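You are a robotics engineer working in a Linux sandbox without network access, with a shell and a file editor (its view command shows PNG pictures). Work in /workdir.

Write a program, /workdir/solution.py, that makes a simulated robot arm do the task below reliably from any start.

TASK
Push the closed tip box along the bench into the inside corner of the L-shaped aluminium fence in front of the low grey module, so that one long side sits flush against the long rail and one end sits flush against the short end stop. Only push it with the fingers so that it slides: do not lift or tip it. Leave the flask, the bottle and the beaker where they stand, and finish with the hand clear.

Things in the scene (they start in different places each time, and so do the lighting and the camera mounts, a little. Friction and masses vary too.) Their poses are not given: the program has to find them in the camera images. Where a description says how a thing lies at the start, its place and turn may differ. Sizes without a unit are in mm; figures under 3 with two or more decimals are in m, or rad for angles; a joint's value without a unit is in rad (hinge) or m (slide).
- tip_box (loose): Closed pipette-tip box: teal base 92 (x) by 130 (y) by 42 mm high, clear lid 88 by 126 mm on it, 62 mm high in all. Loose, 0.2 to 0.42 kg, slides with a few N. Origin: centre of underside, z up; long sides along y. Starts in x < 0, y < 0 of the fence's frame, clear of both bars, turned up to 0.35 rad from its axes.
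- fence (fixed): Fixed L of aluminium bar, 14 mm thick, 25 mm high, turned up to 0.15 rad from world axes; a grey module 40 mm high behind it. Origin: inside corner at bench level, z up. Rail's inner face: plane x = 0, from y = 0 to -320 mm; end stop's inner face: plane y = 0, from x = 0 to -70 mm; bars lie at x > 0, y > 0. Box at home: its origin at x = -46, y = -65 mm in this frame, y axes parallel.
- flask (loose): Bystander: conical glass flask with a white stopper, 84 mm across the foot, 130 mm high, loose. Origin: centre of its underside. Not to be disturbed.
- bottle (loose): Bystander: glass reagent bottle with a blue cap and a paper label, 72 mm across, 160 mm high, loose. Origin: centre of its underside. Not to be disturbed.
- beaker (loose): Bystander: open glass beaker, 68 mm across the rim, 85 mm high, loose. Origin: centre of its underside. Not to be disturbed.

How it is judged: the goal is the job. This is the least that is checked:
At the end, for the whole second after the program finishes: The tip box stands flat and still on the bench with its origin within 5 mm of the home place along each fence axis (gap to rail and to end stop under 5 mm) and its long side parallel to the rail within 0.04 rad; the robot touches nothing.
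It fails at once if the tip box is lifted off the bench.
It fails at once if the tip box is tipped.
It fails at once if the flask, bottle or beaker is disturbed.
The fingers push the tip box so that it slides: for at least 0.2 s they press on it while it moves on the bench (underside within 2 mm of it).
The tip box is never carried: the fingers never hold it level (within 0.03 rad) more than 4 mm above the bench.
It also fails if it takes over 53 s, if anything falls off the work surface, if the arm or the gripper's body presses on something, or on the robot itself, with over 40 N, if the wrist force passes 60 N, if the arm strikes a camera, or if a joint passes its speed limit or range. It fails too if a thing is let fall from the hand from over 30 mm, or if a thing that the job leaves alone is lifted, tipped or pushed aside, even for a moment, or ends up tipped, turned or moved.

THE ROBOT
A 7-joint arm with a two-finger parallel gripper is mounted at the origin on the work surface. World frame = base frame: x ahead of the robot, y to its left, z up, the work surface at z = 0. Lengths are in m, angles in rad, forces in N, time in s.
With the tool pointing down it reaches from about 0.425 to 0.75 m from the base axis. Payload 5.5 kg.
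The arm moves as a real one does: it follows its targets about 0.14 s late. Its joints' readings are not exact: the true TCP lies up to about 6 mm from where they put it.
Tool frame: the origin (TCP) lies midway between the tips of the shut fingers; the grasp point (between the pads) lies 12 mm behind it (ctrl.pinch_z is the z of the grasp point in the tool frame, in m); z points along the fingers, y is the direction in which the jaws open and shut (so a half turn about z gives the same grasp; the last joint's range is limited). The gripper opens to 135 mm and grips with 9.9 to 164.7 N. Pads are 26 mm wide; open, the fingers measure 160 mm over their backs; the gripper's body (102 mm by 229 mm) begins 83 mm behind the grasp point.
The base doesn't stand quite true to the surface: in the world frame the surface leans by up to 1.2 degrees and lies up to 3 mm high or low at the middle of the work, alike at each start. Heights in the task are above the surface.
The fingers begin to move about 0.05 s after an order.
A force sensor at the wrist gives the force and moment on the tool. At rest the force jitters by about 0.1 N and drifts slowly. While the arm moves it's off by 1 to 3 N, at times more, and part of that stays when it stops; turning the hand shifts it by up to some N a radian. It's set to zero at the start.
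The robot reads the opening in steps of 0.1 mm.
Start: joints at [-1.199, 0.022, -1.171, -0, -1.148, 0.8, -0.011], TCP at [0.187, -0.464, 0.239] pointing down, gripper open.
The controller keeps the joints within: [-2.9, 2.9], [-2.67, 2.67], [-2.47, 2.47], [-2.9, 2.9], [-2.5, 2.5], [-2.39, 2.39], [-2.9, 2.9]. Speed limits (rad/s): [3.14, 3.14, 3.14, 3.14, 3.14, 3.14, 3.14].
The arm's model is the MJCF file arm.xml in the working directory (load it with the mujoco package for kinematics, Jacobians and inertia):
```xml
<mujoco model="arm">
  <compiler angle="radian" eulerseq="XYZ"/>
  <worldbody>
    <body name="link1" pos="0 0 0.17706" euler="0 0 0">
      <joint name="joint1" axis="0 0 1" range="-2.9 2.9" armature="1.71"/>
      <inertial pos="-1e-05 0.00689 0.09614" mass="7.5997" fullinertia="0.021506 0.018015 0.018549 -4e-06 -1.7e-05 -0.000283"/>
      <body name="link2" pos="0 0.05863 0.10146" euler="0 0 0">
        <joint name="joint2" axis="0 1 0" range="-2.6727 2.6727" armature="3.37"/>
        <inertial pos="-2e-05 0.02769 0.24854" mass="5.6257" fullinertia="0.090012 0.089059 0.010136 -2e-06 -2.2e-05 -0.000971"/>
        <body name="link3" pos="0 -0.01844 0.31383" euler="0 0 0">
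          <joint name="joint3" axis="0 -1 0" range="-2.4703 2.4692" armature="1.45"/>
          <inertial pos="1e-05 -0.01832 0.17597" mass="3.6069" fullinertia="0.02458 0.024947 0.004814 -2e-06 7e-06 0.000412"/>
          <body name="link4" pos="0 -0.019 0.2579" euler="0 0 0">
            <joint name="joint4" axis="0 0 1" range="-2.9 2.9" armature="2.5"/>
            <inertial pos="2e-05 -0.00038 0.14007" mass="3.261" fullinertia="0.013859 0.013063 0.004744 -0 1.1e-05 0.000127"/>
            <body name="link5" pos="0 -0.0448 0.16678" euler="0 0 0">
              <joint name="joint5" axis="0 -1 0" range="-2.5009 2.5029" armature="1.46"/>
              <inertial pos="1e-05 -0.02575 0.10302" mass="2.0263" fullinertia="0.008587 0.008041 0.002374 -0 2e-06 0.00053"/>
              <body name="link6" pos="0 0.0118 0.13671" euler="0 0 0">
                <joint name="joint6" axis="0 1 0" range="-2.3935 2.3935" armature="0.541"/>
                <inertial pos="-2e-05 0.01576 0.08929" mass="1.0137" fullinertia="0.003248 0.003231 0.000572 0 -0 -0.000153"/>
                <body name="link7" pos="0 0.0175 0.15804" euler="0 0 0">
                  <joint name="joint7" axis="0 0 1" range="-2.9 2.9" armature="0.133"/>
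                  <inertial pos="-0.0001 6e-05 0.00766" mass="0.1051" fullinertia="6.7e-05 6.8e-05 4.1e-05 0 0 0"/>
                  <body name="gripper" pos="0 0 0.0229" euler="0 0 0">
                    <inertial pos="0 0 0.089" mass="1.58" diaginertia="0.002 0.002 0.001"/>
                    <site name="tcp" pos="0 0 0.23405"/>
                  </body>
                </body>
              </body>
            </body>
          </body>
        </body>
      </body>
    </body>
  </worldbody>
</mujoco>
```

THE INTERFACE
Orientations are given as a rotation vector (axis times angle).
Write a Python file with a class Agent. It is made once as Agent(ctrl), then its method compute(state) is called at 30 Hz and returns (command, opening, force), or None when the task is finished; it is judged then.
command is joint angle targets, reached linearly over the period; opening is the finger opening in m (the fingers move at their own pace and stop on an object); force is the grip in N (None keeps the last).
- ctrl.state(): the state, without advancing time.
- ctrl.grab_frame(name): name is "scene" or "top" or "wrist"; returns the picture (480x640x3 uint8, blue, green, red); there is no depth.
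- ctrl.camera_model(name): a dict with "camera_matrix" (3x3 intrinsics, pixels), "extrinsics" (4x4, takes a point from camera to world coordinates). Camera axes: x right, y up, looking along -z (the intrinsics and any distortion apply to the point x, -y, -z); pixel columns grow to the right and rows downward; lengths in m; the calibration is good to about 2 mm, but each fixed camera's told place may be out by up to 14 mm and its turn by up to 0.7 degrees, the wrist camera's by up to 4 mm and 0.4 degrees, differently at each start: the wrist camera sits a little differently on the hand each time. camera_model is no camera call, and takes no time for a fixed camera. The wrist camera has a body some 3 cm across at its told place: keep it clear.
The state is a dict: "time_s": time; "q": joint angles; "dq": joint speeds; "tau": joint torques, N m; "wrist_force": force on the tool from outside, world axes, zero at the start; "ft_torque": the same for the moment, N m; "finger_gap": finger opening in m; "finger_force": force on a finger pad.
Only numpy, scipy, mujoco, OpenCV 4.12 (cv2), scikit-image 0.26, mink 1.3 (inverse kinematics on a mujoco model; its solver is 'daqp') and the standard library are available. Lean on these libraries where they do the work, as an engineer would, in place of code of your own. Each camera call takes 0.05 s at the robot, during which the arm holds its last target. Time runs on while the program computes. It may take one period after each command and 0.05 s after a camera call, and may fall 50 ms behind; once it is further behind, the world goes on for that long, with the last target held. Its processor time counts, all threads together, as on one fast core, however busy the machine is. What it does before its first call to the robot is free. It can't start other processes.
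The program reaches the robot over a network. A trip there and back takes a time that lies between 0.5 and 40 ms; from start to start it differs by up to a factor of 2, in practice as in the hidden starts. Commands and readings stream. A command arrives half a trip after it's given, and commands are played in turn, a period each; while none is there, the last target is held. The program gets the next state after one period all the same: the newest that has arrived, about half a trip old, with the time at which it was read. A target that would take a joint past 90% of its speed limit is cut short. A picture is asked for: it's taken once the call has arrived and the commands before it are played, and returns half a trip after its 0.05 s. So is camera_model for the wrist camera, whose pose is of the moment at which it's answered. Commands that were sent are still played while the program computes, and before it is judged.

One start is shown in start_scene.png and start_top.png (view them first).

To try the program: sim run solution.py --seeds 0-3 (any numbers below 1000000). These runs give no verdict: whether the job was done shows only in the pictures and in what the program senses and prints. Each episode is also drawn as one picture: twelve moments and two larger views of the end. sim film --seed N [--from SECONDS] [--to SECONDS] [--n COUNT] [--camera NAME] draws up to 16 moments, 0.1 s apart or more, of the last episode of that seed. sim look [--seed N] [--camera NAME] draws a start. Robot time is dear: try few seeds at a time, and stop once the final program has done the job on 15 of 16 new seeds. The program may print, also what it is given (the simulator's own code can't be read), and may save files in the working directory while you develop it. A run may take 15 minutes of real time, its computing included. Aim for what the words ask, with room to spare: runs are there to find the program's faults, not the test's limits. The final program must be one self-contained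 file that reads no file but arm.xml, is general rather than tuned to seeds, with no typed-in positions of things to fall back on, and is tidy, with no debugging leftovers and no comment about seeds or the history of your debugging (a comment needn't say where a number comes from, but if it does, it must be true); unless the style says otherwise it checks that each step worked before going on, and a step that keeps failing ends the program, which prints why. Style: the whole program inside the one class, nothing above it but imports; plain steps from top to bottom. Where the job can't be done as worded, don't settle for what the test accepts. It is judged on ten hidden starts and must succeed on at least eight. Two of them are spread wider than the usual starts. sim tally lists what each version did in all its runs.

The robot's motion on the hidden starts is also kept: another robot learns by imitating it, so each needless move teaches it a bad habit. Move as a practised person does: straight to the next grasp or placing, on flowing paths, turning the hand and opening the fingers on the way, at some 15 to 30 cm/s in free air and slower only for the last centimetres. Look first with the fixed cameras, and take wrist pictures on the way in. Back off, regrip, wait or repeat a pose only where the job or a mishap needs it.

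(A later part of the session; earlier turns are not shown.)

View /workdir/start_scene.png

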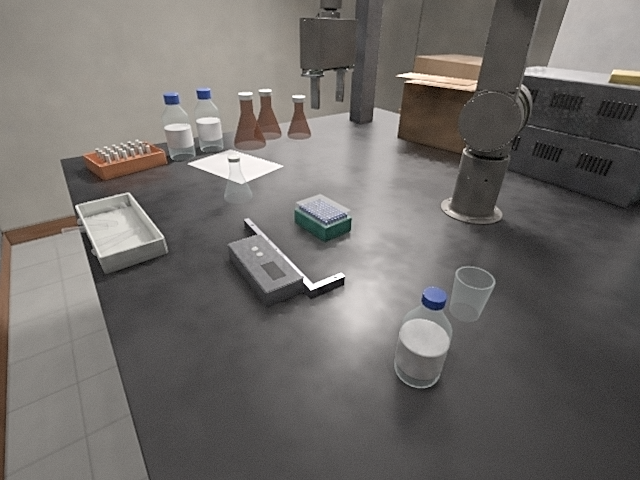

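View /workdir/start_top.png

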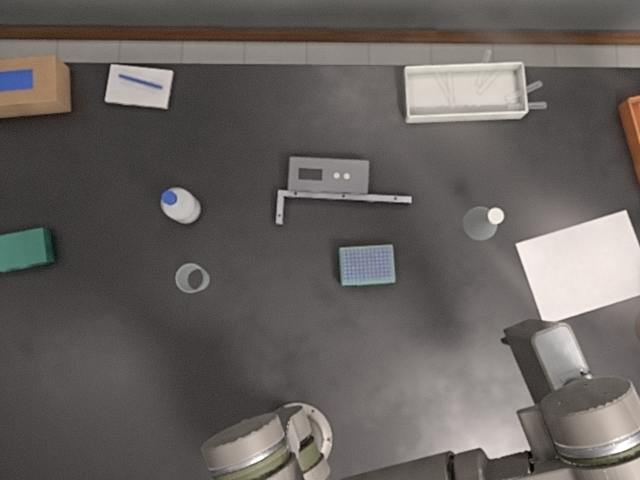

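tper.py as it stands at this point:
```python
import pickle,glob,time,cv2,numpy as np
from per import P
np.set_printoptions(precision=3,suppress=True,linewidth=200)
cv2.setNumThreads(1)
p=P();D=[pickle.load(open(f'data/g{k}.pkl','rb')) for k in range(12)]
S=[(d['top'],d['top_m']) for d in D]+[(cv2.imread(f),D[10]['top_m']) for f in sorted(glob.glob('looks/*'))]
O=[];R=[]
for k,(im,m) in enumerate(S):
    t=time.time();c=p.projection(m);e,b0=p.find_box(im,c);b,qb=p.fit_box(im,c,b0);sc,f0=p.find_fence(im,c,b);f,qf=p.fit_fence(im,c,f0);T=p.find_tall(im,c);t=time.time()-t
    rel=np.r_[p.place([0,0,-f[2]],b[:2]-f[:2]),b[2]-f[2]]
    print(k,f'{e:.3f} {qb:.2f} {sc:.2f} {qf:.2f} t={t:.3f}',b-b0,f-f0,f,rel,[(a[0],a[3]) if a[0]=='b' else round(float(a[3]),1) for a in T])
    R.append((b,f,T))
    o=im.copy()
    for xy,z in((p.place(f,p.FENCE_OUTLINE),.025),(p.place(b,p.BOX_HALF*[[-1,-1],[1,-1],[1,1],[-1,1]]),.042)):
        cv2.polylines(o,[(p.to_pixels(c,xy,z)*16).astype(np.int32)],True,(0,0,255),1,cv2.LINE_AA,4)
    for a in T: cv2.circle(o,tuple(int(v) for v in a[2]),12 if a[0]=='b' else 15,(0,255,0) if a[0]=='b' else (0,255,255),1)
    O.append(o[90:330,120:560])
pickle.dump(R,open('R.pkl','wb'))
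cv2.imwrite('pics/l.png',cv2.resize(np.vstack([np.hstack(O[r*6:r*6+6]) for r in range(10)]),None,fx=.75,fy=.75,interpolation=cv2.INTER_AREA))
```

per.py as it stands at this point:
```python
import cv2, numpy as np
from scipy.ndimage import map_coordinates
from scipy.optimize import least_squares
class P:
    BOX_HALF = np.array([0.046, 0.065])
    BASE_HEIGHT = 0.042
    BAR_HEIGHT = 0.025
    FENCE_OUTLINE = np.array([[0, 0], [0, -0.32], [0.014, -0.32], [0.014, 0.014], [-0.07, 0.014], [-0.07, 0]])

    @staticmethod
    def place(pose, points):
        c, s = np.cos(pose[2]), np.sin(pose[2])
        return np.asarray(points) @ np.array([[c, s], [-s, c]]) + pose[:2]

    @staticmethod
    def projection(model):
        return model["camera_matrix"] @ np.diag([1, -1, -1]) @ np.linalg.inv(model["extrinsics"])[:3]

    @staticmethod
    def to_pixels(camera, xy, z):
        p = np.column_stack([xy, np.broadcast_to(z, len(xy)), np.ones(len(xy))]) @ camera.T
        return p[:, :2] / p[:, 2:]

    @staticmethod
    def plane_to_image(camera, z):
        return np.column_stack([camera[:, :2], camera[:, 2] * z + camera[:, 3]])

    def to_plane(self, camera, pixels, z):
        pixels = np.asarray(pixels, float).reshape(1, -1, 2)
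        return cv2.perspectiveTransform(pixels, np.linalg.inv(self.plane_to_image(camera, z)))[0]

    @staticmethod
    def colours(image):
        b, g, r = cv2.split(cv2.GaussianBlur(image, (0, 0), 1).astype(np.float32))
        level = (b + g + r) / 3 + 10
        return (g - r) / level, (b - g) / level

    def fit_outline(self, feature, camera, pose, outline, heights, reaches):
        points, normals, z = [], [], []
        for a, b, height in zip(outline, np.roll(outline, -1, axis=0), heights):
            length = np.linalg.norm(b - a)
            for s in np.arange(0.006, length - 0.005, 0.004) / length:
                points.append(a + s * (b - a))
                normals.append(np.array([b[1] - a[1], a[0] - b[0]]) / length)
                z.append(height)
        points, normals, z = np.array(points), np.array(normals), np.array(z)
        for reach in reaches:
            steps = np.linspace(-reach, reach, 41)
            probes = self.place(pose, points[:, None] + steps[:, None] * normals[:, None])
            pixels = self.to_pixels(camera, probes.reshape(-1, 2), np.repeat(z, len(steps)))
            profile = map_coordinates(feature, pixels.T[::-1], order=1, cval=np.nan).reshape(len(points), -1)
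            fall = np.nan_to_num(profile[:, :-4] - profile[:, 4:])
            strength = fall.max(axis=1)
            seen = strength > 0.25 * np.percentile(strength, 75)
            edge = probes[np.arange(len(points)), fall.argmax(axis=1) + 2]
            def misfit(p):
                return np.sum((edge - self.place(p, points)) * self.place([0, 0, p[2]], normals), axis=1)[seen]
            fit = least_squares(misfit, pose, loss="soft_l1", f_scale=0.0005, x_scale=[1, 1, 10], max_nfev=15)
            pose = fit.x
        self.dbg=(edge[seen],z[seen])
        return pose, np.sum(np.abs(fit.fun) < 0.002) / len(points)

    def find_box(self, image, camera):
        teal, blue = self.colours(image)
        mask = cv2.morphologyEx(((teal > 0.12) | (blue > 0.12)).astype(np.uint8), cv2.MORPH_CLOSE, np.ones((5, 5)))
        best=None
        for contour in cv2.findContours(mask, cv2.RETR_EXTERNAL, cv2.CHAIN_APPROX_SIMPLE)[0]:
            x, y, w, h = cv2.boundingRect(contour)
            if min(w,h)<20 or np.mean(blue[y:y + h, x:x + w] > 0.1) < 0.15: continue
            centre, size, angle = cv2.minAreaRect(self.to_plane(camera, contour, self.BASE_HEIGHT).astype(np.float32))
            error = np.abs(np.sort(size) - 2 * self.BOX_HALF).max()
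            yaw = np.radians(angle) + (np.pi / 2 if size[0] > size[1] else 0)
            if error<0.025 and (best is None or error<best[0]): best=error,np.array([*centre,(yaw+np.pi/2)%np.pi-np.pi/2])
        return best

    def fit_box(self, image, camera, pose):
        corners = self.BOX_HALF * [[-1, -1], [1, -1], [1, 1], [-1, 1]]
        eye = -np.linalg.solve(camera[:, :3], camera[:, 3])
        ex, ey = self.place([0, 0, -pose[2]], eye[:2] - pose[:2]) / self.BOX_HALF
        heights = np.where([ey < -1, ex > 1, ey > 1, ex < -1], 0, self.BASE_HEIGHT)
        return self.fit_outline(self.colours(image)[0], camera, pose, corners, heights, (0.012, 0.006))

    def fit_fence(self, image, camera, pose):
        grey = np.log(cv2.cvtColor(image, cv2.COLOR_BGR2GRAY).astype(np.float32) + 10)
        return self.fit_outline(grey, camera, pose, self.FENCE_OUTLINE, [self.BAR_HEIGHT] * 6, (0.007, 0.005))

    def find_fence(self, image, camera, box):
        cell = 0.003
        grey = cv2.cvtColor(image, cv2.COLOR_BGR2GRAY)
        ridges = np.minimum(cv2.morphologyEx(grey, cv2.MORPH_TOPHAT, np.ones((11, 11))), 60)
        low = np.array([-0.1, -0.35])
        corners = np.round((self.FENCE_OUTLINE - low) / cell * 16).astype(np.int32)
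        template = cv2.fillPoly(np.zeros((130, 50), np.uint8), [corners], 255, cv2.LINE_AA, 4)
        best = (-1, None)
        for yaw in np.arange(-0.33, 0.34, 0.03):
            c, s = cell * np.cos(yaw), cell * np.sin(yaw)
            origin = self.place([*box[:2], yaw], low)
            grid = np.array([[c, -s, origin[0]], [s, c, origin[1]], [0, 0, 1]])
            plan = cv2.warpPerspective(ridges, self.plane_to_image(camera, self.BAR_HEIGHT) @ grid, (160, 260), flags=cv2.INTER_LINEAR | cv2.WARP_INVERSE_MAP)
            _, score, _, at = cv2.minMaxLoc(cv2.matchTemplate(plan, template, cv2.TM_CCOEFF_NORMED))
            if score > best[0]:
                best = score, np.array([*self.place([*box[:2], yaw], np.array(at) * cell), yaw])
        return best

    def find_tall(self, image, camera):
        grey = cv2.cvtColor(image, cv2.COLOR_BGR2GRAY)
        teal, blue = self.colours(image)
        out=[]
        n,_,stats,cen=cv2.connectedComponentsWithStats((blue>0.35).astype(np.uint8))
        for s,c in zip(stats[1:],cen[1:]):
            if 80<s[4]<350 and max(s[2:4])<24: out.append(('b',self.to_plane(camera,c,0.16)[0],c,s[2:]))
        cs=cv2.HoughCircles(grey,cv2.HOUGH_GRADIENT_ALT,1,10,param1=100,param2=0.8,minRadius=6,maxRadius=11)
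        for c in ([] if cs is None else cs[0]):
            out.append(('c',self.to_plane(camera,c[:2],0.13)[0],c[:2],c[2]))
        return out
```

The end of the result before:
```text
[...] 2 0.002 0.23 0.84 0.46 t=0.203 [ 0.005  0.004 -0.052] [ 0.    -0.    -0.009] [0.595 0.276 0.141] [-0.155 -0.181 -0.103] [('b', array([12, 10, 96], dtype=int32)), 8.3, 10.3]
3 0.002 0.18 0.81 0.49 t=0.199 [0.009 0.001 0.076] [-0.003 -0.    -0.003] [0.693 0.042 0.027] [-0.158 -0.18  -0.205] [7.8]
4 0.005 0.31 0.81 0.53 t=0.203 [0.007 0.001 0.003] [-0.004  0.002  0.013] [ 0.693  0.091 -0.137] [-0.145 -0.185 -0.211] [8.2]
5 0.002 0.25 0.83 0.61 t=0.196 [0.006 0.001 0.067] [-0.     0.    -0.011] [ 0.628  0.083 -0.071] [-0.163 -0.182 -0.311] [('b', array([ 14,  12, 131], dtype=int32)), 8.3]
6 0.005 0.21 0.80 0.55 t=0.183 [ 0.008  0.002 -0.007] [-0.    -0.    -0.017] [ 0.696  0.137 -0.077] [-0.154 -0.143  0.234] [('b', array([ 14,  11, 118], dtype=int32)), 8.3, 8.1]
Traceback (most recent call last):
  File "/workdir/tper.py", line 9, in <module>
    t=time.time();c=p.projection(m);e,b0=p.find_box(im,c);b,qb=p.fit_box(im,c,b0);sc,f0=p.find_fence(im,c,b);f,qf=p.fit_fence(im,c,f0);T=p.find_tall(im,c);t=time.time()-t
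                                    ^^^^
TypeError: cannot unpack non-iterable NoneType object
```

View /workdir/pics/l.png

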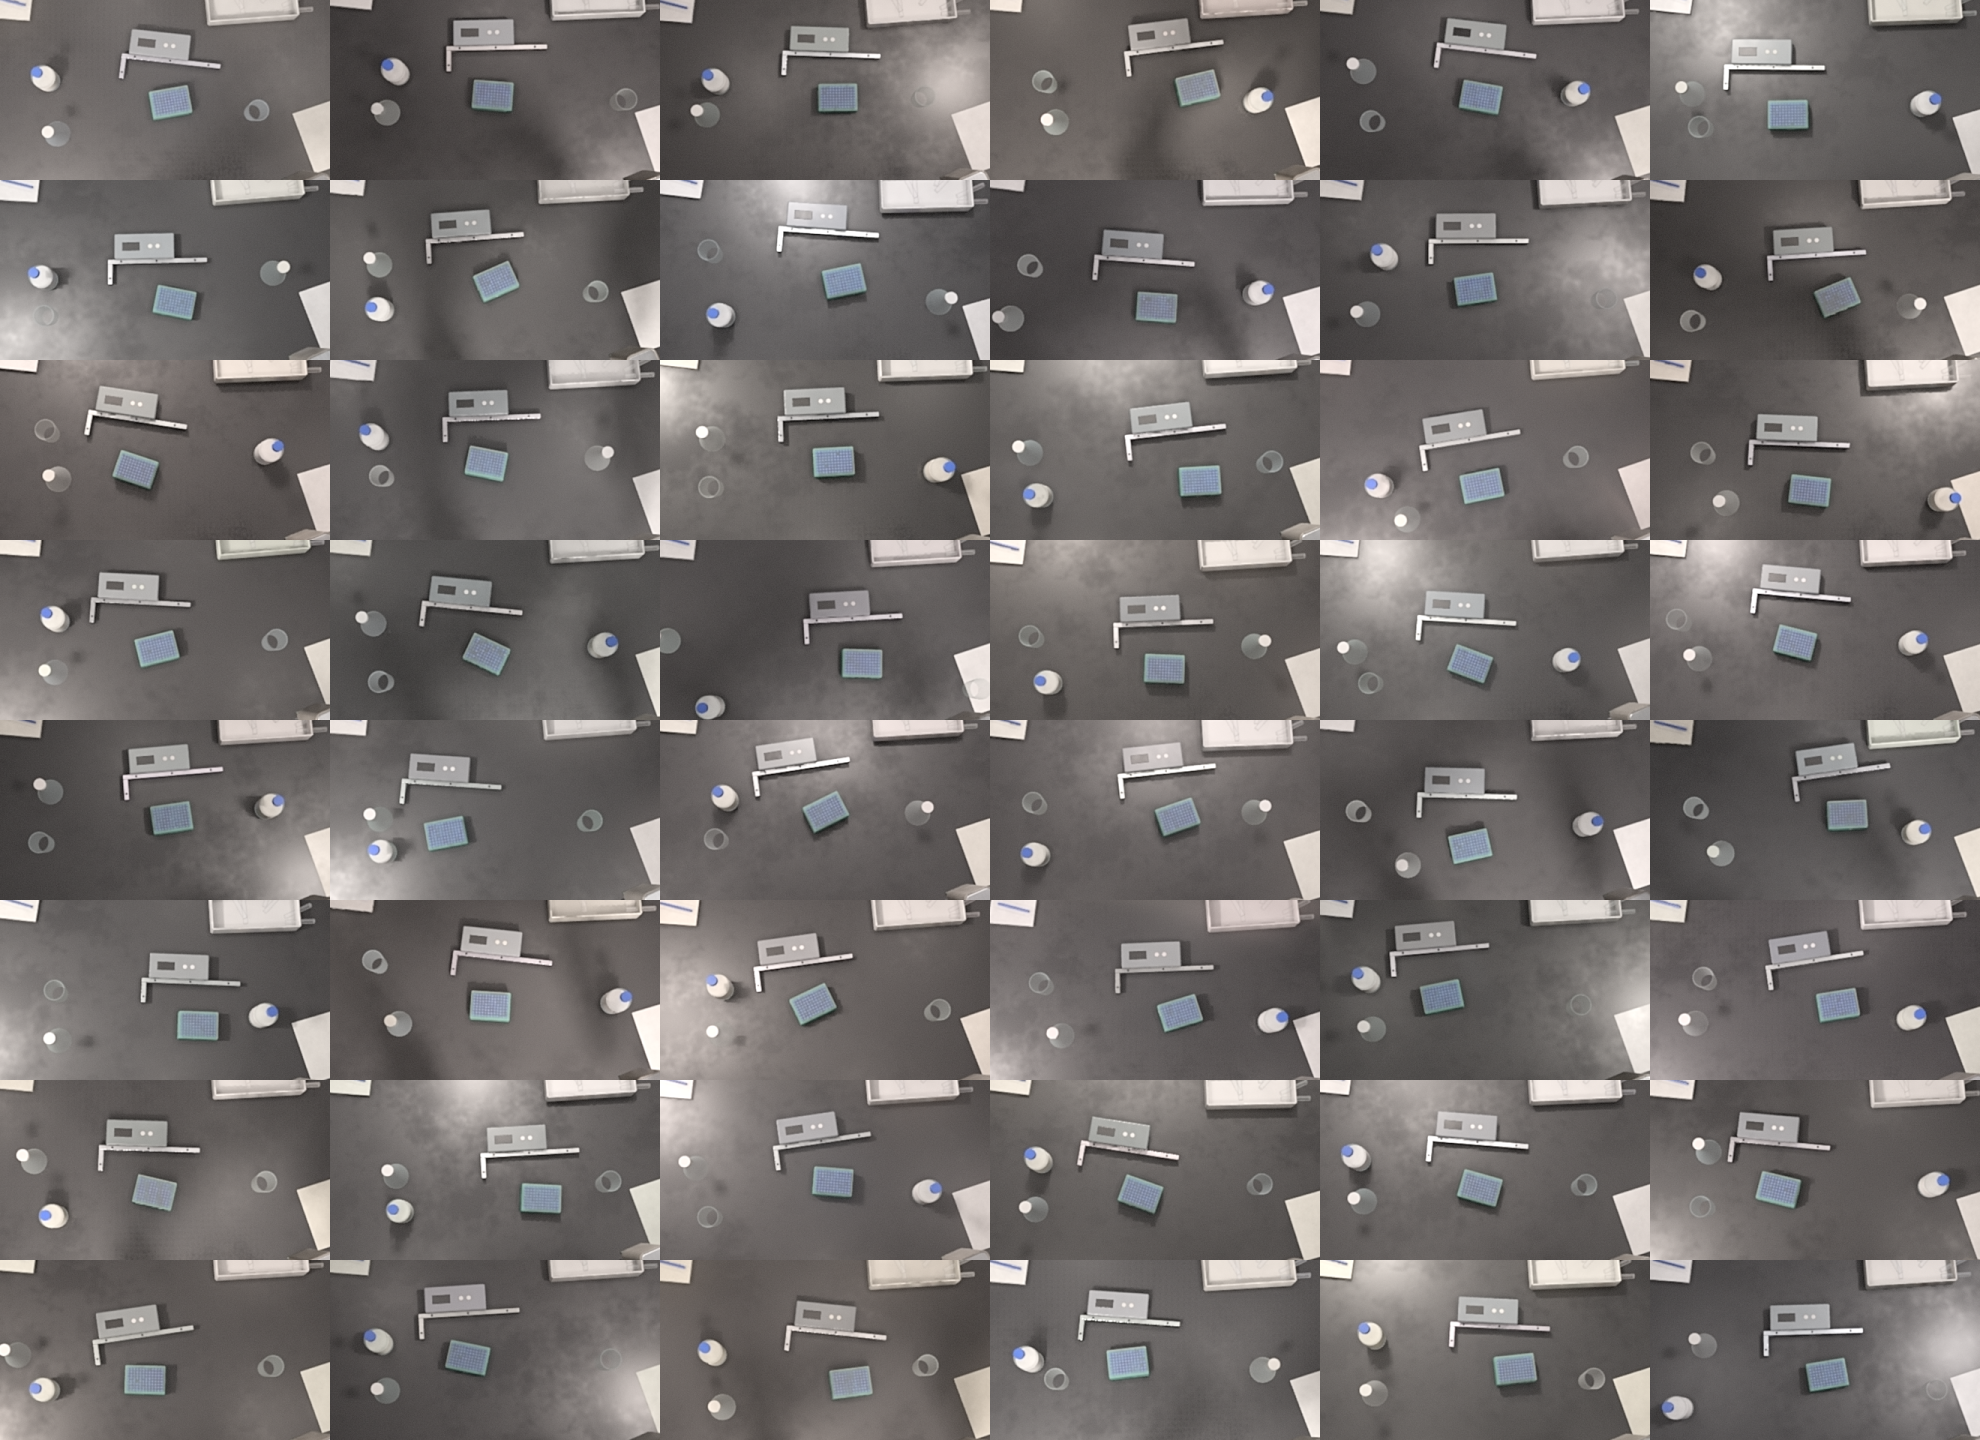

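```bash
cd /workdir; cat > t2.py <<'E'
import pickle,cv2,numpy as np
from per import P
p=P();O=[]
for k in (0,7,8,10):
    d=pickle.load(open(f'data/g{k}.pkl','rb'));im=d['top'];c=p.projection(d['top_m'])
    x,y={0:(268,232),7:(370,215),8:(300,224),10:(375,236)}[k]
    t,b=p.colours(im);sl=np.s_[y-45:y+45,x-45:x+45]
    g=lambda a:cv2.cvtColor(np.clip(a*400+80,0,255).astype(np.uint8),cv2.COLOR_GRAY2BGR)
    O.append(np.vstack([cv2.resize(a[sl],None,fx=4,fy=4,interpolation=0) for a in (im,g(t),g(b),g(t+b))]))
    print(np.c_[im[y-28:y+28:2,x],t[y-28:y+28:2,x].round(2),b[y-28:y+28:2,x].round(2)] if k==7 else '')
cv2.imwrite('pics/z.png',np.hstack(O))
E
python t2.py
```

View /workdir/pics/z.png

```text

[[ 8.00e+01  8.10e+01  8.40e+01 -4.00e-02 -1.00e-02]
 [ 7.90e+01  8.00e+01  8.30e+01 -3.00e-02 -1.00e-02]
 [ 7.20e+01  7.30e+01  7.60e+01 -3.00e-02 -1.00e-02]
 [ 7.20e+01  7.30e+01  7.50e+01 -2.00e-02 -1.00e-02]
 [ 1.04e+02  1.06e+02  1.06e+02  1.00e-02 -2.00e-02]
 [ 1.84e+02  1.86e+02  1.80e+02  3.00e-02 -1.00e-02]
 [ 1.56e+02  1.52e+02  1.42e+02  6.00e-02  2.00e-02]
 [ 1.70e+02  1.59e+02  1.49e+02  5.00e-02  7.00e-02]
 [ 1.61e+02  1.47e+02  1.39e+02  5.00e-02  9.00e-02]
 [ 1.64e+02  1.49e+02  1.41e+02  5.00e-02  9.00e-02]
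 [ 1.60e+02  1.44e+02  1.36e+02  5.00e-02  1.10e-01]
 [ 1.67e+02  1.49e+02  1.42e+02  5.00e-02  1.10e-01]
 [ 1.63e+02  1.44e+02  1.37e+02  5.00e-02  1.10e-01]
 [ 1.72e+02  1.52e+02  1.44e+02  5.00e-02  1.20e-01]
 [ 1.67e+02  1.46e+02  1.37e+02  5.00e-02  1.20e-01]
 [ 1.75e+02  1.54e+02  1.46e+02  5.00e-02  1.30e-01]
 [ 1.69e+02  1.50e+02  1.40e+02  5.00e-02  1.10e-01]
 [ 1.82e+02  1.64e+02  1.54e+02  6.00e-02  1.10e-01]
 [ 1.72e+02  1.55e+02  1.45e+02  6.00e-02  1.00e-01]
 [ 1.81e+02  1.64e+02  1.54e+02  6.00e-02  1.00e-01]
 [ 1.76e+02  1.59e+02  1.47e+02  7.00e-02  9.00e-02]
 [ 1.83e+02  1.71e+02  1.54e+02  1.00e-01  6.00e-02]
 [ 1.84e+02  1.86e+02  1.61e+02  1.40e-01 -1.00e-02]
 [ 1.79e+02  1.88e+02  1.58e+02  1.60e-01 -5.00e-02]
 [ 1.32e+02  1.42e+02  1.16e+02  1.80e-01 -6.00e-02]
 [ 9.00e+01  9.50e+01  8.50e+01  1.10e-01 -6.00e-02]
 [ 9.90e+01  1.02e+02  1.02e+02  1.00e-02 -3.00e-02]
 [ 1.04e+02  1.05e+02  1.08e+02 -2.00e-02 -2.00e-02]]
```

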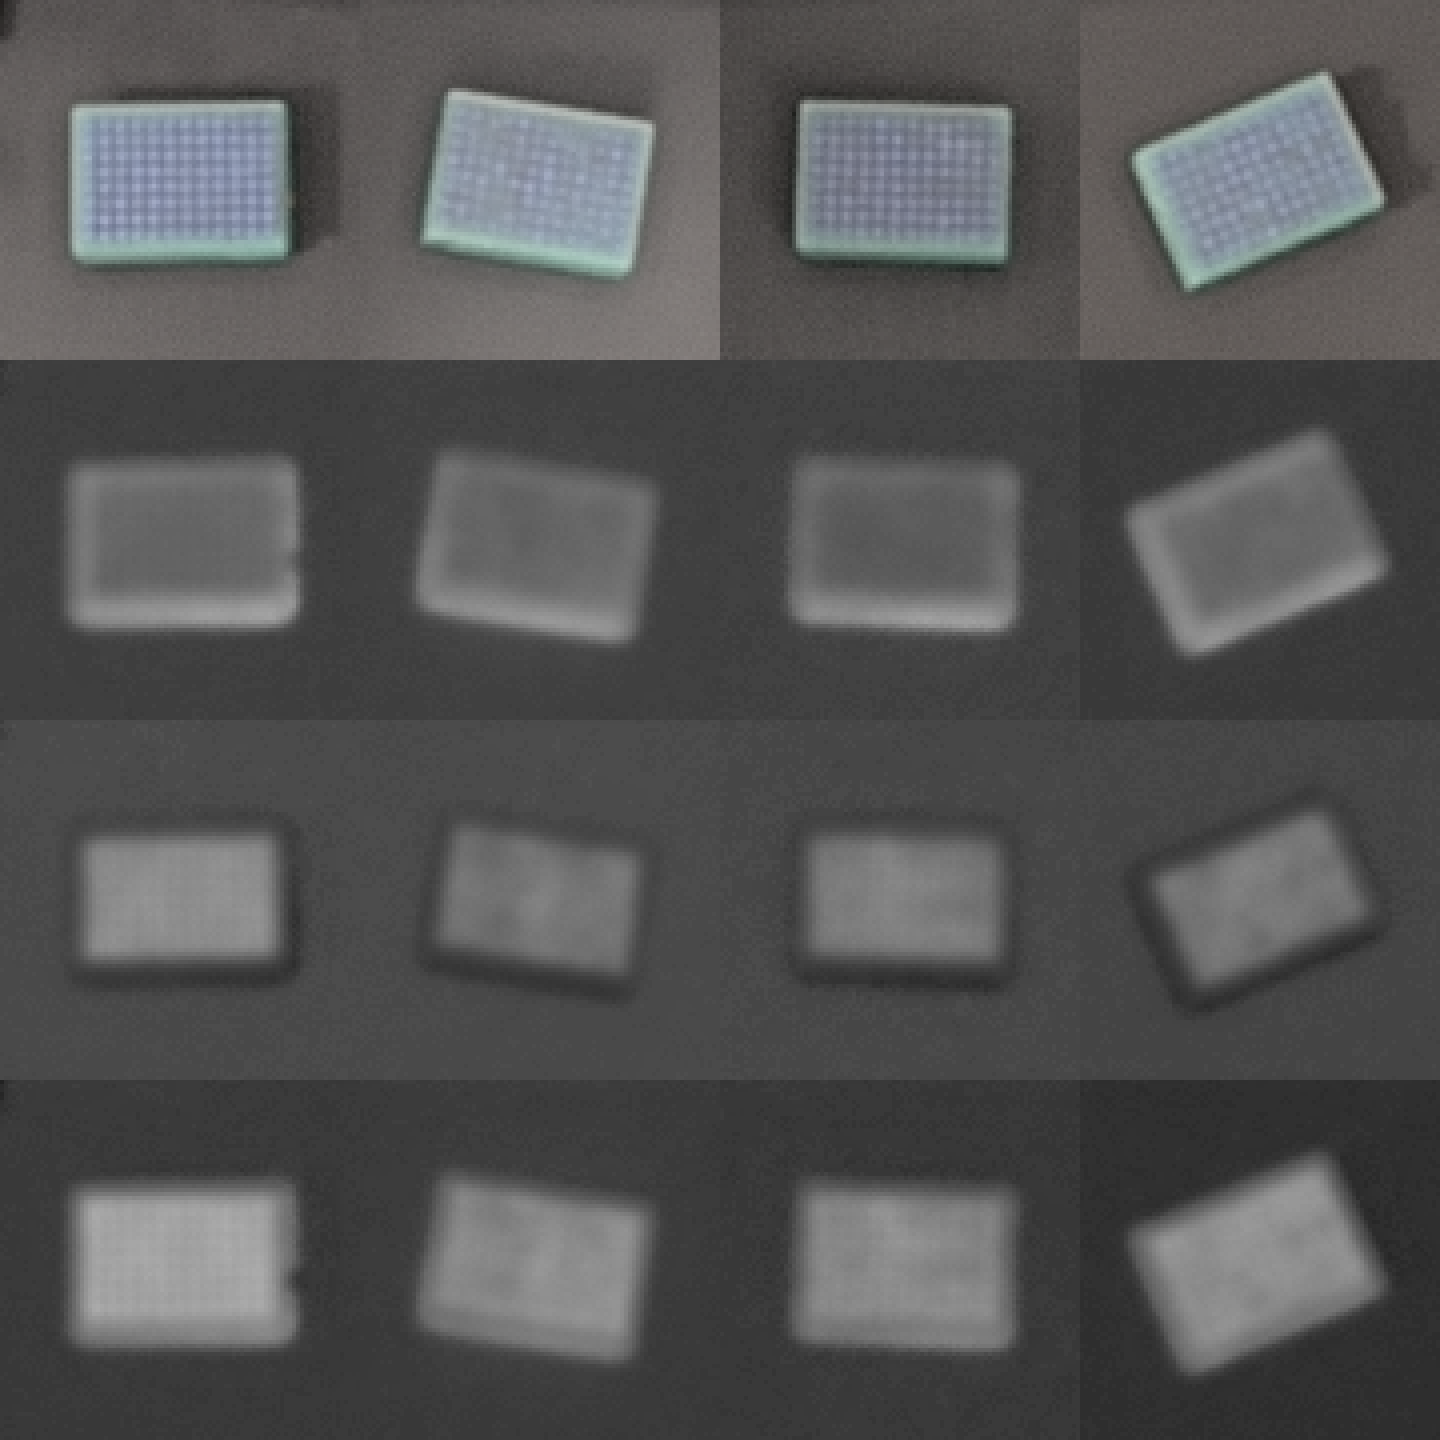

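```bash
cd /workdir; python - <<'E'
s=open('per.py').read()
s=s.replace('''        level = (b + g + r) / 3 + 10
        return (g - r) / level, (b - g) / level
''','''        grey = (b + g + r) / 3 + 1
        return [c - grey * np.median((c / grey)[::8, ::8]) for c in (g - r, b - g)]
''')
s=s.replace("((teal > 0.12) | (blue > 0.12))","(np.maximum(teal, blue) > 7)").replace("> 0.1) < 0.15","> 7) < 0.15")
s=s.replace("return np.sum((edge","return 1000 * np.sum((edge").replace("f_scale=0.0005","f_scale=1.5").replace("< 0.002)","< 2.5)")
s=s.replace("(blue>0.35)","(blue>35)")
open('per.py','w').write(s)
E
python tper.py
```

View /workdir/pics/l.png

```text
0 0.013 0.90 0.81 0.50 t=0.243 [ 0.004  0.001 -0.006] [-0.001  0.001  0.006] [ 0.675  0.184 -0.144] [-0.138 -0.138  0.145] [('b', array([ 16,  14, 175], dtype=int32)), 8.4]
1 0.013 0.94 0.77 0.56 t=0.211 [ 0.003  0.    -0.001] [-0.001 -0.001 -0.   ] [ 0.691  0.165 -0.12 ] [-0.146 -0.155 -0.318] [('b', array([ 14,  14, 155], dtype=int32)), 8.1, 8.4]
2 0.013 0.95 0.84 0.56 t=0.222 [ 0.003  0.002 -0.009] [ 0.002 -0.    -0.007] [0.595 0.276 0.143] [-0.153 -0.181 -0.081] [('b', array([ 16,  14, 181], dtype=int32)), 8.3, 10.3]
3 0.014 0.92 0.82 0.56 t=0.207 [ 0.002 -0.002 -0.001] [-0.002  0.001 -0.001] [0.693 0.042 0.029] [-0.159 -0.181 -0.245] [('b', array([ 14,  13, 146], dtype=int32)), 7.8]
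4 0.014 0.97 0.81 0.55 t=0.247 [ 0.005 -0.    -0.01 ] [-0.004  0.002  0.016] [ 0.693  0.091 -0.134] [-0.143 -0.185 -0.234] [('b', array([ 14,  14, 155], dtype=int32)), 8.2]
5 0.011 0.96 0.84 0.67 t=0.203 [ 0.002 -0.002  0.009] [ 0.001 -0.001 -0.009] [ 0.628  0.083 -0.069] [-0.161 -0.184 -0.321] [('b', array([ 16,  14, 179], dtype=int32)), 8.3]
6 0.004 0.33 0.35 0.35 t=0.209 [ 0.009  0.01  -0.004] [-0.005  0.003  0.03 ] [ 0.908  0.48  -0.3  ] [-0.011 -0.075  0.215] [('b', array([ 16,  15, 170], dtype=int32)), 8.3, 8.1]
7 0.015 0.87 0.83 0.66 t=0.206 [ 0.005 -0.002  0.001] [-0.003  0.002  0.006] [ 0.695 -0.026 -0.024] [-0.133 -0.163 -0.127] [('b', array([ 15,  14, 172], dtype=int32)), 8.3, 10.4]
8 0.012 0.77 0.87 0.63 t=0.229 [0.004 0.001 0.001] [ 0.001 -0.    -0.004] [0.651 0.174 0.086] [-0.138 -0.186 -0.089] [('b', array([ 13,  12, 125], dtype=int32)), 8.0]
9 0.012 0.97 0.82 0.58 t=0.196 [ 0.002 -0.002 -0.001] [-0.003  0.002  0.015] [ 0.661  0.005 -0.105] [-0.147 -0.206  0.228] [('b', array([ 16,  14, 172], dtype=int32)), 8.2]
10 0.012 0.89 0.80 0.61 t=0.200 [ 0.003 -0.002  0.002] [ 0.001  0.001 -0.007] [ 0.644 -0.036  0.083] [-0.141 -0.137  0.289] [('b', array([ 14,  14, 152], dtype=int32)), 8.2, 8.2]
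11 0.012 0.89 0.83 0.59 t=0.206 [0.002 0.003 0.004] [-0.006  0.001  0.018] [ 0.593  0.163 -0.132] [-0.159 -0.136 -0.26 ] [('b', array([ 15,  13, 157], dtype=int32)), ('b', array([ 23,  15, 146], dtype=int32)), 8.5]
12 0.014 0.88 0.80 0.63 t=0.211 [ 0.004 -0.001  0.007] [-0.002  0.001  0.015] [ 0.697  0.03  -0.135] [-0.136 -0.166  0.278] [('b', array([ 15,  15, 176], dtype=int32)), 8.2, 7.8]
13 0.015 0.67 0.87 0.65 t=0.240 [ 0.004  0.    -0.018] [ 0.     0.001 -0.005] [ 0.724  0.047 -0.005] [-0.159 -0.14  -0.114] [('b', array([ 15,  15, 173], dtype=int32)), 8.4]
14 0.009 0.91 0.80 0.71 t=0.276 [0.002 0.    0.015] [-0.002  0.    -0.005] [ 0.709  0.027 -0.065] [-0.141 -0.178  0.049] [('b', array([ 15,  13, 151], dtype=int32)), 8.3]
15 0.015 0.71 0.85 0.55 t=0.262 [ 0.006 -0.003 -0.013] [-0.003 -0.001  0.012] [ 0.704 -0.015  0.102] [-0.14  -0.214  0.096] [('b', array([ 15,  14, 164], dtype=int32)), 8.5]
16 0.014 0.85 0.84 0.71 t=0.302 [ 0.004  0.    -0.01 ] [-0.001  0.002  0.002] [ 0.736  0.047 -0.148] [-0.155 -0.157 -0.066] [('b', array([ 15,  15, 175], dtype=int32)), 8.3]
17 0.014 0.81 0.85 0.50 t=0.220 [ 0.001  0.    -0.012] [ 0.     0.001 -0.011] [ 0.665  0.191 -0.041] [-0.154 -0.206  0.023] [('b', array([ 16,  14, 174], dtype=int32)), 8.0]
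18 0.012 0.97 0.80 0.63 t=0.253 [ 0.002 -0.002  0.   ] [ 0.001 -0.001 -0.004] [ 0.609  0.077 -0.004] [-0.135 -0.206 -0.218] [('b', array([ 15,  14, 162], dtype=int32)), 8.6]
19 0.012 0.94 0.84 0.57 t=0.279 [ 0.005 -0.    -0.003] [ 0.     0.001 -0.009] [0.681 0.117 0.051] [-0.148 -0.212  0.339] [('b', array([ 16,  15, 180], dtype=int32)), 8.1, 10.3]
20 0.015 0.77 0.85 0.56 t=0.227 [ 0.003 -0.001  0.011] [-0.     0.002 -0.01 ] [ 0.723  0.04  -0.1  ] [-0.159 -0.219  0.284] [('b', array([ 15,  15, 178], dtype=int32)), 8.4]
21 0.011 0.79 0.87 0.71 t=0.228 [ 0.003 -0.001  0.001] [ 0.     0.002 -0.012] [ 0.626  0.09  -0.102] [-0.148 -0.207  0.001] [('b', array([ 15,  14, 166], dtype=int32)), 8.4]
22 0.012 0.89 0.82 0.58 t=0.234 [0.002 0.    0.001] [-0.003  0.001  0.007] [ 0.68   0.074 -0.023] [-0.157 -0.144  0.144] [('b', array([ 14,  14, 155], dtype=int32)), 8.4]
23 0.009 0.94 0.86 0.68 t=0.292 [ 0.003 -0.    -0.006] [-0.001 -0.001  0.006] [0.622 0.045 0.036] [-0.141 -0.211  0.323] [('b', array([ 14,  13, 138], dtype=int32)), 8.2, 7.7]
24 0.012 0.84 0.79 0.60 t=0.237 [ 0.002  0.    -0.005] [-0.002  0.001 -0.004] [ 0.713  0.145 -0.184] [-0.162 -0.178 -0.174] [('b', array([ 15,  15, 168], dtype=int32)), 8.2]
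25 0.015 0.85 0.83 0.52 t=0.210 [ 0.005 -0.001  0.   ] [-0.004 -0.     0.014] [0.685 0.06  0.014] [-0.148 -0.13  -0.239] [('b', array([ 15,  14, 158], dtype=int32)), 8.1]
26 0.015 0.66 0.82 0.51 t=0.224 [ 0.003 -0.002 -0.005] [ 0.    -0.    -0.008] [0.688 0.042 0.022] [-0.149 -0.166 -0.007] [('b', array([ 16,  15, 192], dtype=int32)), 8.3]
27 0.016 0.78 0.81 0.58 t=0.225 [ 0.001 -0.003  0.007] [-0.001 -0.001 -0.   ] [ 0.622 -0.016  0.09 ] [-0.167 -0.216 -0.064] [('b', array([ 16,  15, 179], dtype=int32)), 8.3]
28 0.014 0.68 0.85 0.67 t=0.207 [ 0.002 -0.    -0.001] [ 0.002  0.001 -0.008] [0.591 0.105 0.142] [-0.153 -0.17   0.026] [('b', array([ 15,  15, 181], dtype=int32)), 8.4, 8.0]
29 0.011 0.89 0.78 0.66 t=0.229 [0.001 0.001 0.007] [-0.     0.001 -0.001] [ 0.608  0.108 -0.061] [-0.149 -0.197 -0.079] [('b', array([ 15,  14, 164], dtype=int32)), 8.4, 7.4]
30 0.014 0.88 0.76 0.53 t=0.193 [ 0.003 -0.001 -0.007] [-0.003  0.001  0.015] [ 0.687  0.134 -0.075] [-0.15  -0.217  0.284] [('b', array([ 15,  14, 171], dtype=int32)), 8.2]
31 0.012 0.59 0.83 0.59 t=0.214 [ 0.003 -0.    -0.001] [-0.001  0.    -0.005] [ 0.674  0.132 -0.125] [-0.145 -0.223 -0.346] [('b', array([ 14,  13, 141], dtype=int32)), 8.3]
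32 0.010 0.85 0.88 0.61 t=0.209 [ 0.003 -0.003  0.   ] [-0.001 -0.     0.003] [ 0.607 -0.043  0.033] [-0.146 -0.171 -0.089] [('b', array([ 14,  12, 135], dtype=int32)), 8.4, 7.5]
33 0.011 0.82 0.80 0.67 t=0.196 [ 0.001 -0.001 -0.001] [-0.003  0.001  0.013] [0.596 0.025 0.013] [-0.146 -0.149 -0.078] [('b', array([ 15,  14, 165], dtype=int32)), 8.2]
34 0.011 0.97 0.81 0.73 t=0.196 [ 0.    -0.001  0.002] [-0.002  0.001  0.   ] [ 0.624  0.113 -0.09 ] [-0.139 -0.174 -0.301] [('b', array([ 15,  13, 161], dtype=int32)), 8.1, 8.0]
35 0.012 0.97 0.83 0.65 t=0.217 [ 0.002  0.    -0.001] [-0.     0.    -0.006] [ 0.717  0.094 -0.126] [-0.158 -0.148 -0.159] [('b', array([ 16,  13, 160], dtype=int32)), 8.1]
36 0.015 0.82 0.84 0.71 t=0.234 [ 0.004  0.    -0.001] [-0.     0.003 -0.003] [0.694 0.025 0.057] [-0.147 -0.138  0.062] [('b', array([ 13,  13, 140], dtype=int32)), 7.8, 8.5]
37 0.014 0.88 0.85 0.79 t=0.196 [ 0.003  0.002 -0.018] [ 0.001  0.    -0.002] [ 0.685  0.2   -0.092] [-0.163 -0.151  0.238] [('b', array([ 16,  14, 175], dtype=int32)), 8.2, 8.0]
38 0.011 0.94 0.80 0.65 t=0.201 [ 0.002 -0.    -0.008] [-0.004 -0.001  0.007] [0.709 0.128 0.127] [-0.16  -0.211  0.3  ] [('b', array([ 14,  13, 143], dtype=int32)), 8.0]
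39 0.012 0.96 0.85 0.66 t=0.199 [ 0.003 -0.002 -0.005] [-0.001  0.001 -0.005] [0.697 0.007 0.085] [-0.155 -0.169  0.211] [('b', array([ 14,  14, 153], dtype=int32)), 8.0]
40 0.011 0.97 0.86 0.59 t=0.203 [0.002 0.    0.   ] [-0.001  0.     0.011] [ 0.634  0.113 -0.049] [-0.162 -0.169  0.242] [('b', array([ 14,  13, 139], dtype=int32)), 8.5]
41 0.014 0.89 0.81 0.56 t=0.213 [ 0.005 -0.002  0.005] [-0. -0.  0.] [ 0.685 -0.042  0.12 ] [-0.141 -0.15  -0.098] [('b', array([ 15,  14, 166], dtype=int32)), 8.3]
42 0.010 0.94 0.78 0.68 t=0.185 [ 0.001 -0.003 -0.01 ] [-0.    -0.    -0.007] [ 0.612 -0.037 -0.067] [-0.14  -0.178 -0.005] [('b', array([ 14,  13, 154], dtype=int32)), 8.2]
43 0.015 0.79 0.82 0.50 t=0.197 [ 0.004 -0.    -0.014] [-0.001  0.002  0.012] [ 0.708  0.025 -0.138] [-0.162 -0.132  0.046] [('b', array([ 15,  14, 171], dtype=int32)), 8.2, 10.3, 9.3]
44 0.014 0.82 0.79 0.60 t=0.187 [ 0.004 -0.001 -0.008] [-0.001  0.    -0.009] [0.656 0.123 0.111] [-0.138 -0.167  0.304] [('b', array([ 14,  13, 143], dtype=int32)), 8.2]
45 0.012 0.97 0.73 0.61 t=0.211 [ 0.003 -0.002 -0.011] [-0.004 -0.     0.011] [0.646 0.018 0.011] [-0.145 -0.196  0.25 ] [('b', array([ 16,  14, 185], dtype=int32)), 8.2]
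46 0.015 0.77 0.84 0.78 t=0.226 [0.004 0.002 0.001] [-0.001  0.001  0.007] [0.711 0.206 0.067] [-0.156 -0.152  0.103] [('b', array([ 15,  14, 160], dtype=int32)), 8.4]
47 0.013 0.87 0.86 0.72 t=0.214 [ 0.004 -0.003 -0.001] [-0.001 -0.001  0.01 ] [0.659 0.049 0.13 ] [-0.157 -0.204  0.005] [('b', array([ 16,  14, 173], dtype=int32)), 8.2, 8.1]
48 0.011 0.82 0.84 0.53 t=0.199 [ 0.003 -0.001 -0.009] [-0.001 -0.     0.006] [ 0.659  0.107 -0.054] [-0.141 -0.179 -0.21 ] [('b', array([ 16,  15, 185], dtype=int32)), 8.5, 8.6]
49 0.011 0.93 0.83 0.68 t=0.207 [ 0.001 -0.003 -0.   ] [-0.001  0.    -0.001] [ 0.627 -0.068  0.029] [-0.149 -0.177 -0.109] [('b', array([ 14,  13, 145], dtype=int32)), 8.1, 8.1, 10.3]
50 0.014 0.84 0.75 0.74 t=0.195 [ 0.003 -0.002 -0.011] [-0.001 -0.001  0.003] [0.658 0.058 0.123] [-0.137 -0.167 -0.246] [('b', array([ 15,  14, 165], dtype=int32)), 8.0]
51 0.011 0.87 0.77 0.63 t=0.209 [ 0.002 -0.     0.013] [-0.003  0.001 -0.002] [ 0.675  0.136 -0.182] [-0.135 -0.214 -0.183] [('b', array([ 15,  15, 167], dtype=int32)), 8.4]
52 0.014 0.83 0.82 0.62 t=0.209 [ 0.002 -0.002 -0.007] [-0.003  0.001  0.008] [ 0.69   0.077 -0.112] [-0.148 -0.176 -0.202] [('b', array([ 14,  14, 162], dtype=int32)), 8.5]
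53 0.014 0.75 0.81 0.50 t=0.203 [ 0.004  0.    -0.004] [-0.001 -0.001  0.006] [ 0.689  0.172 -0.114] [-0.15  -0.166 -0.156] [('b', array([ 16,  15, 190], dtype=int32)), 8.3]
54 0.012 0.73 0.82 0.70 t=0.207 [ 0.002 -0.001 -0.031] [-0.002  0.001  0.004] [0.611 0.128 0.124] [-0.145 -0.142 -0.186] [('b', array([ 15,  14, 159], dtype=int32)), 8.2]
55 0.015 0.68 0.81 0.72 t=0.233 [ 0.003  0.001 -0.004] [-0.001  0.001  0.004] [0.702 0.142 0.034] [-0.147 -0.147 -0.271] [('b', array([ 14,  14, 152], dtype=int32)), 8.5]
56 0.011 0.84 0.88 0.69 t=0.209 [ 0.003 -0.002  0.007] [ 0.     0.    -0.011] [ 0.655  0.014 -0.131] [-0.157 -0.218  0.232] [('b', array([ 15,  14, 168], dtype=int32)), 8.4]
57 0.017 0.65 0.82 0.52 t=0.204 [ 0.005  0.    -0.003] [ 0.     0.    -0.002] [ 0.694  0.138 -0.092] [-0.138 -0.16   0.176] [('b', array([ 16,  16, 190], dtype=int32)), 8.3]
58 0.014 0.81 0.75 0.68 t=0.201 [ 0.002 -0.003 -0.004] [-0.005  0.002  0.017] [ 0.667  0.001 -0.073] [-0.137 -0.209  0.149] [('b', array([ 15,  13, 149], dtype=int32)), 8.3, 7.8]
59 0.012 0.94 0.82 0.61 t=0.208 [ 0.002 -0.    -0.004] [-0.002  0.     0.005] [0.638 0.058 0.005] [-0.14  -0.195  0.127] [('b', array([ 15,  13, 156], dtype=int32)), 8.0, 8.4]
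```

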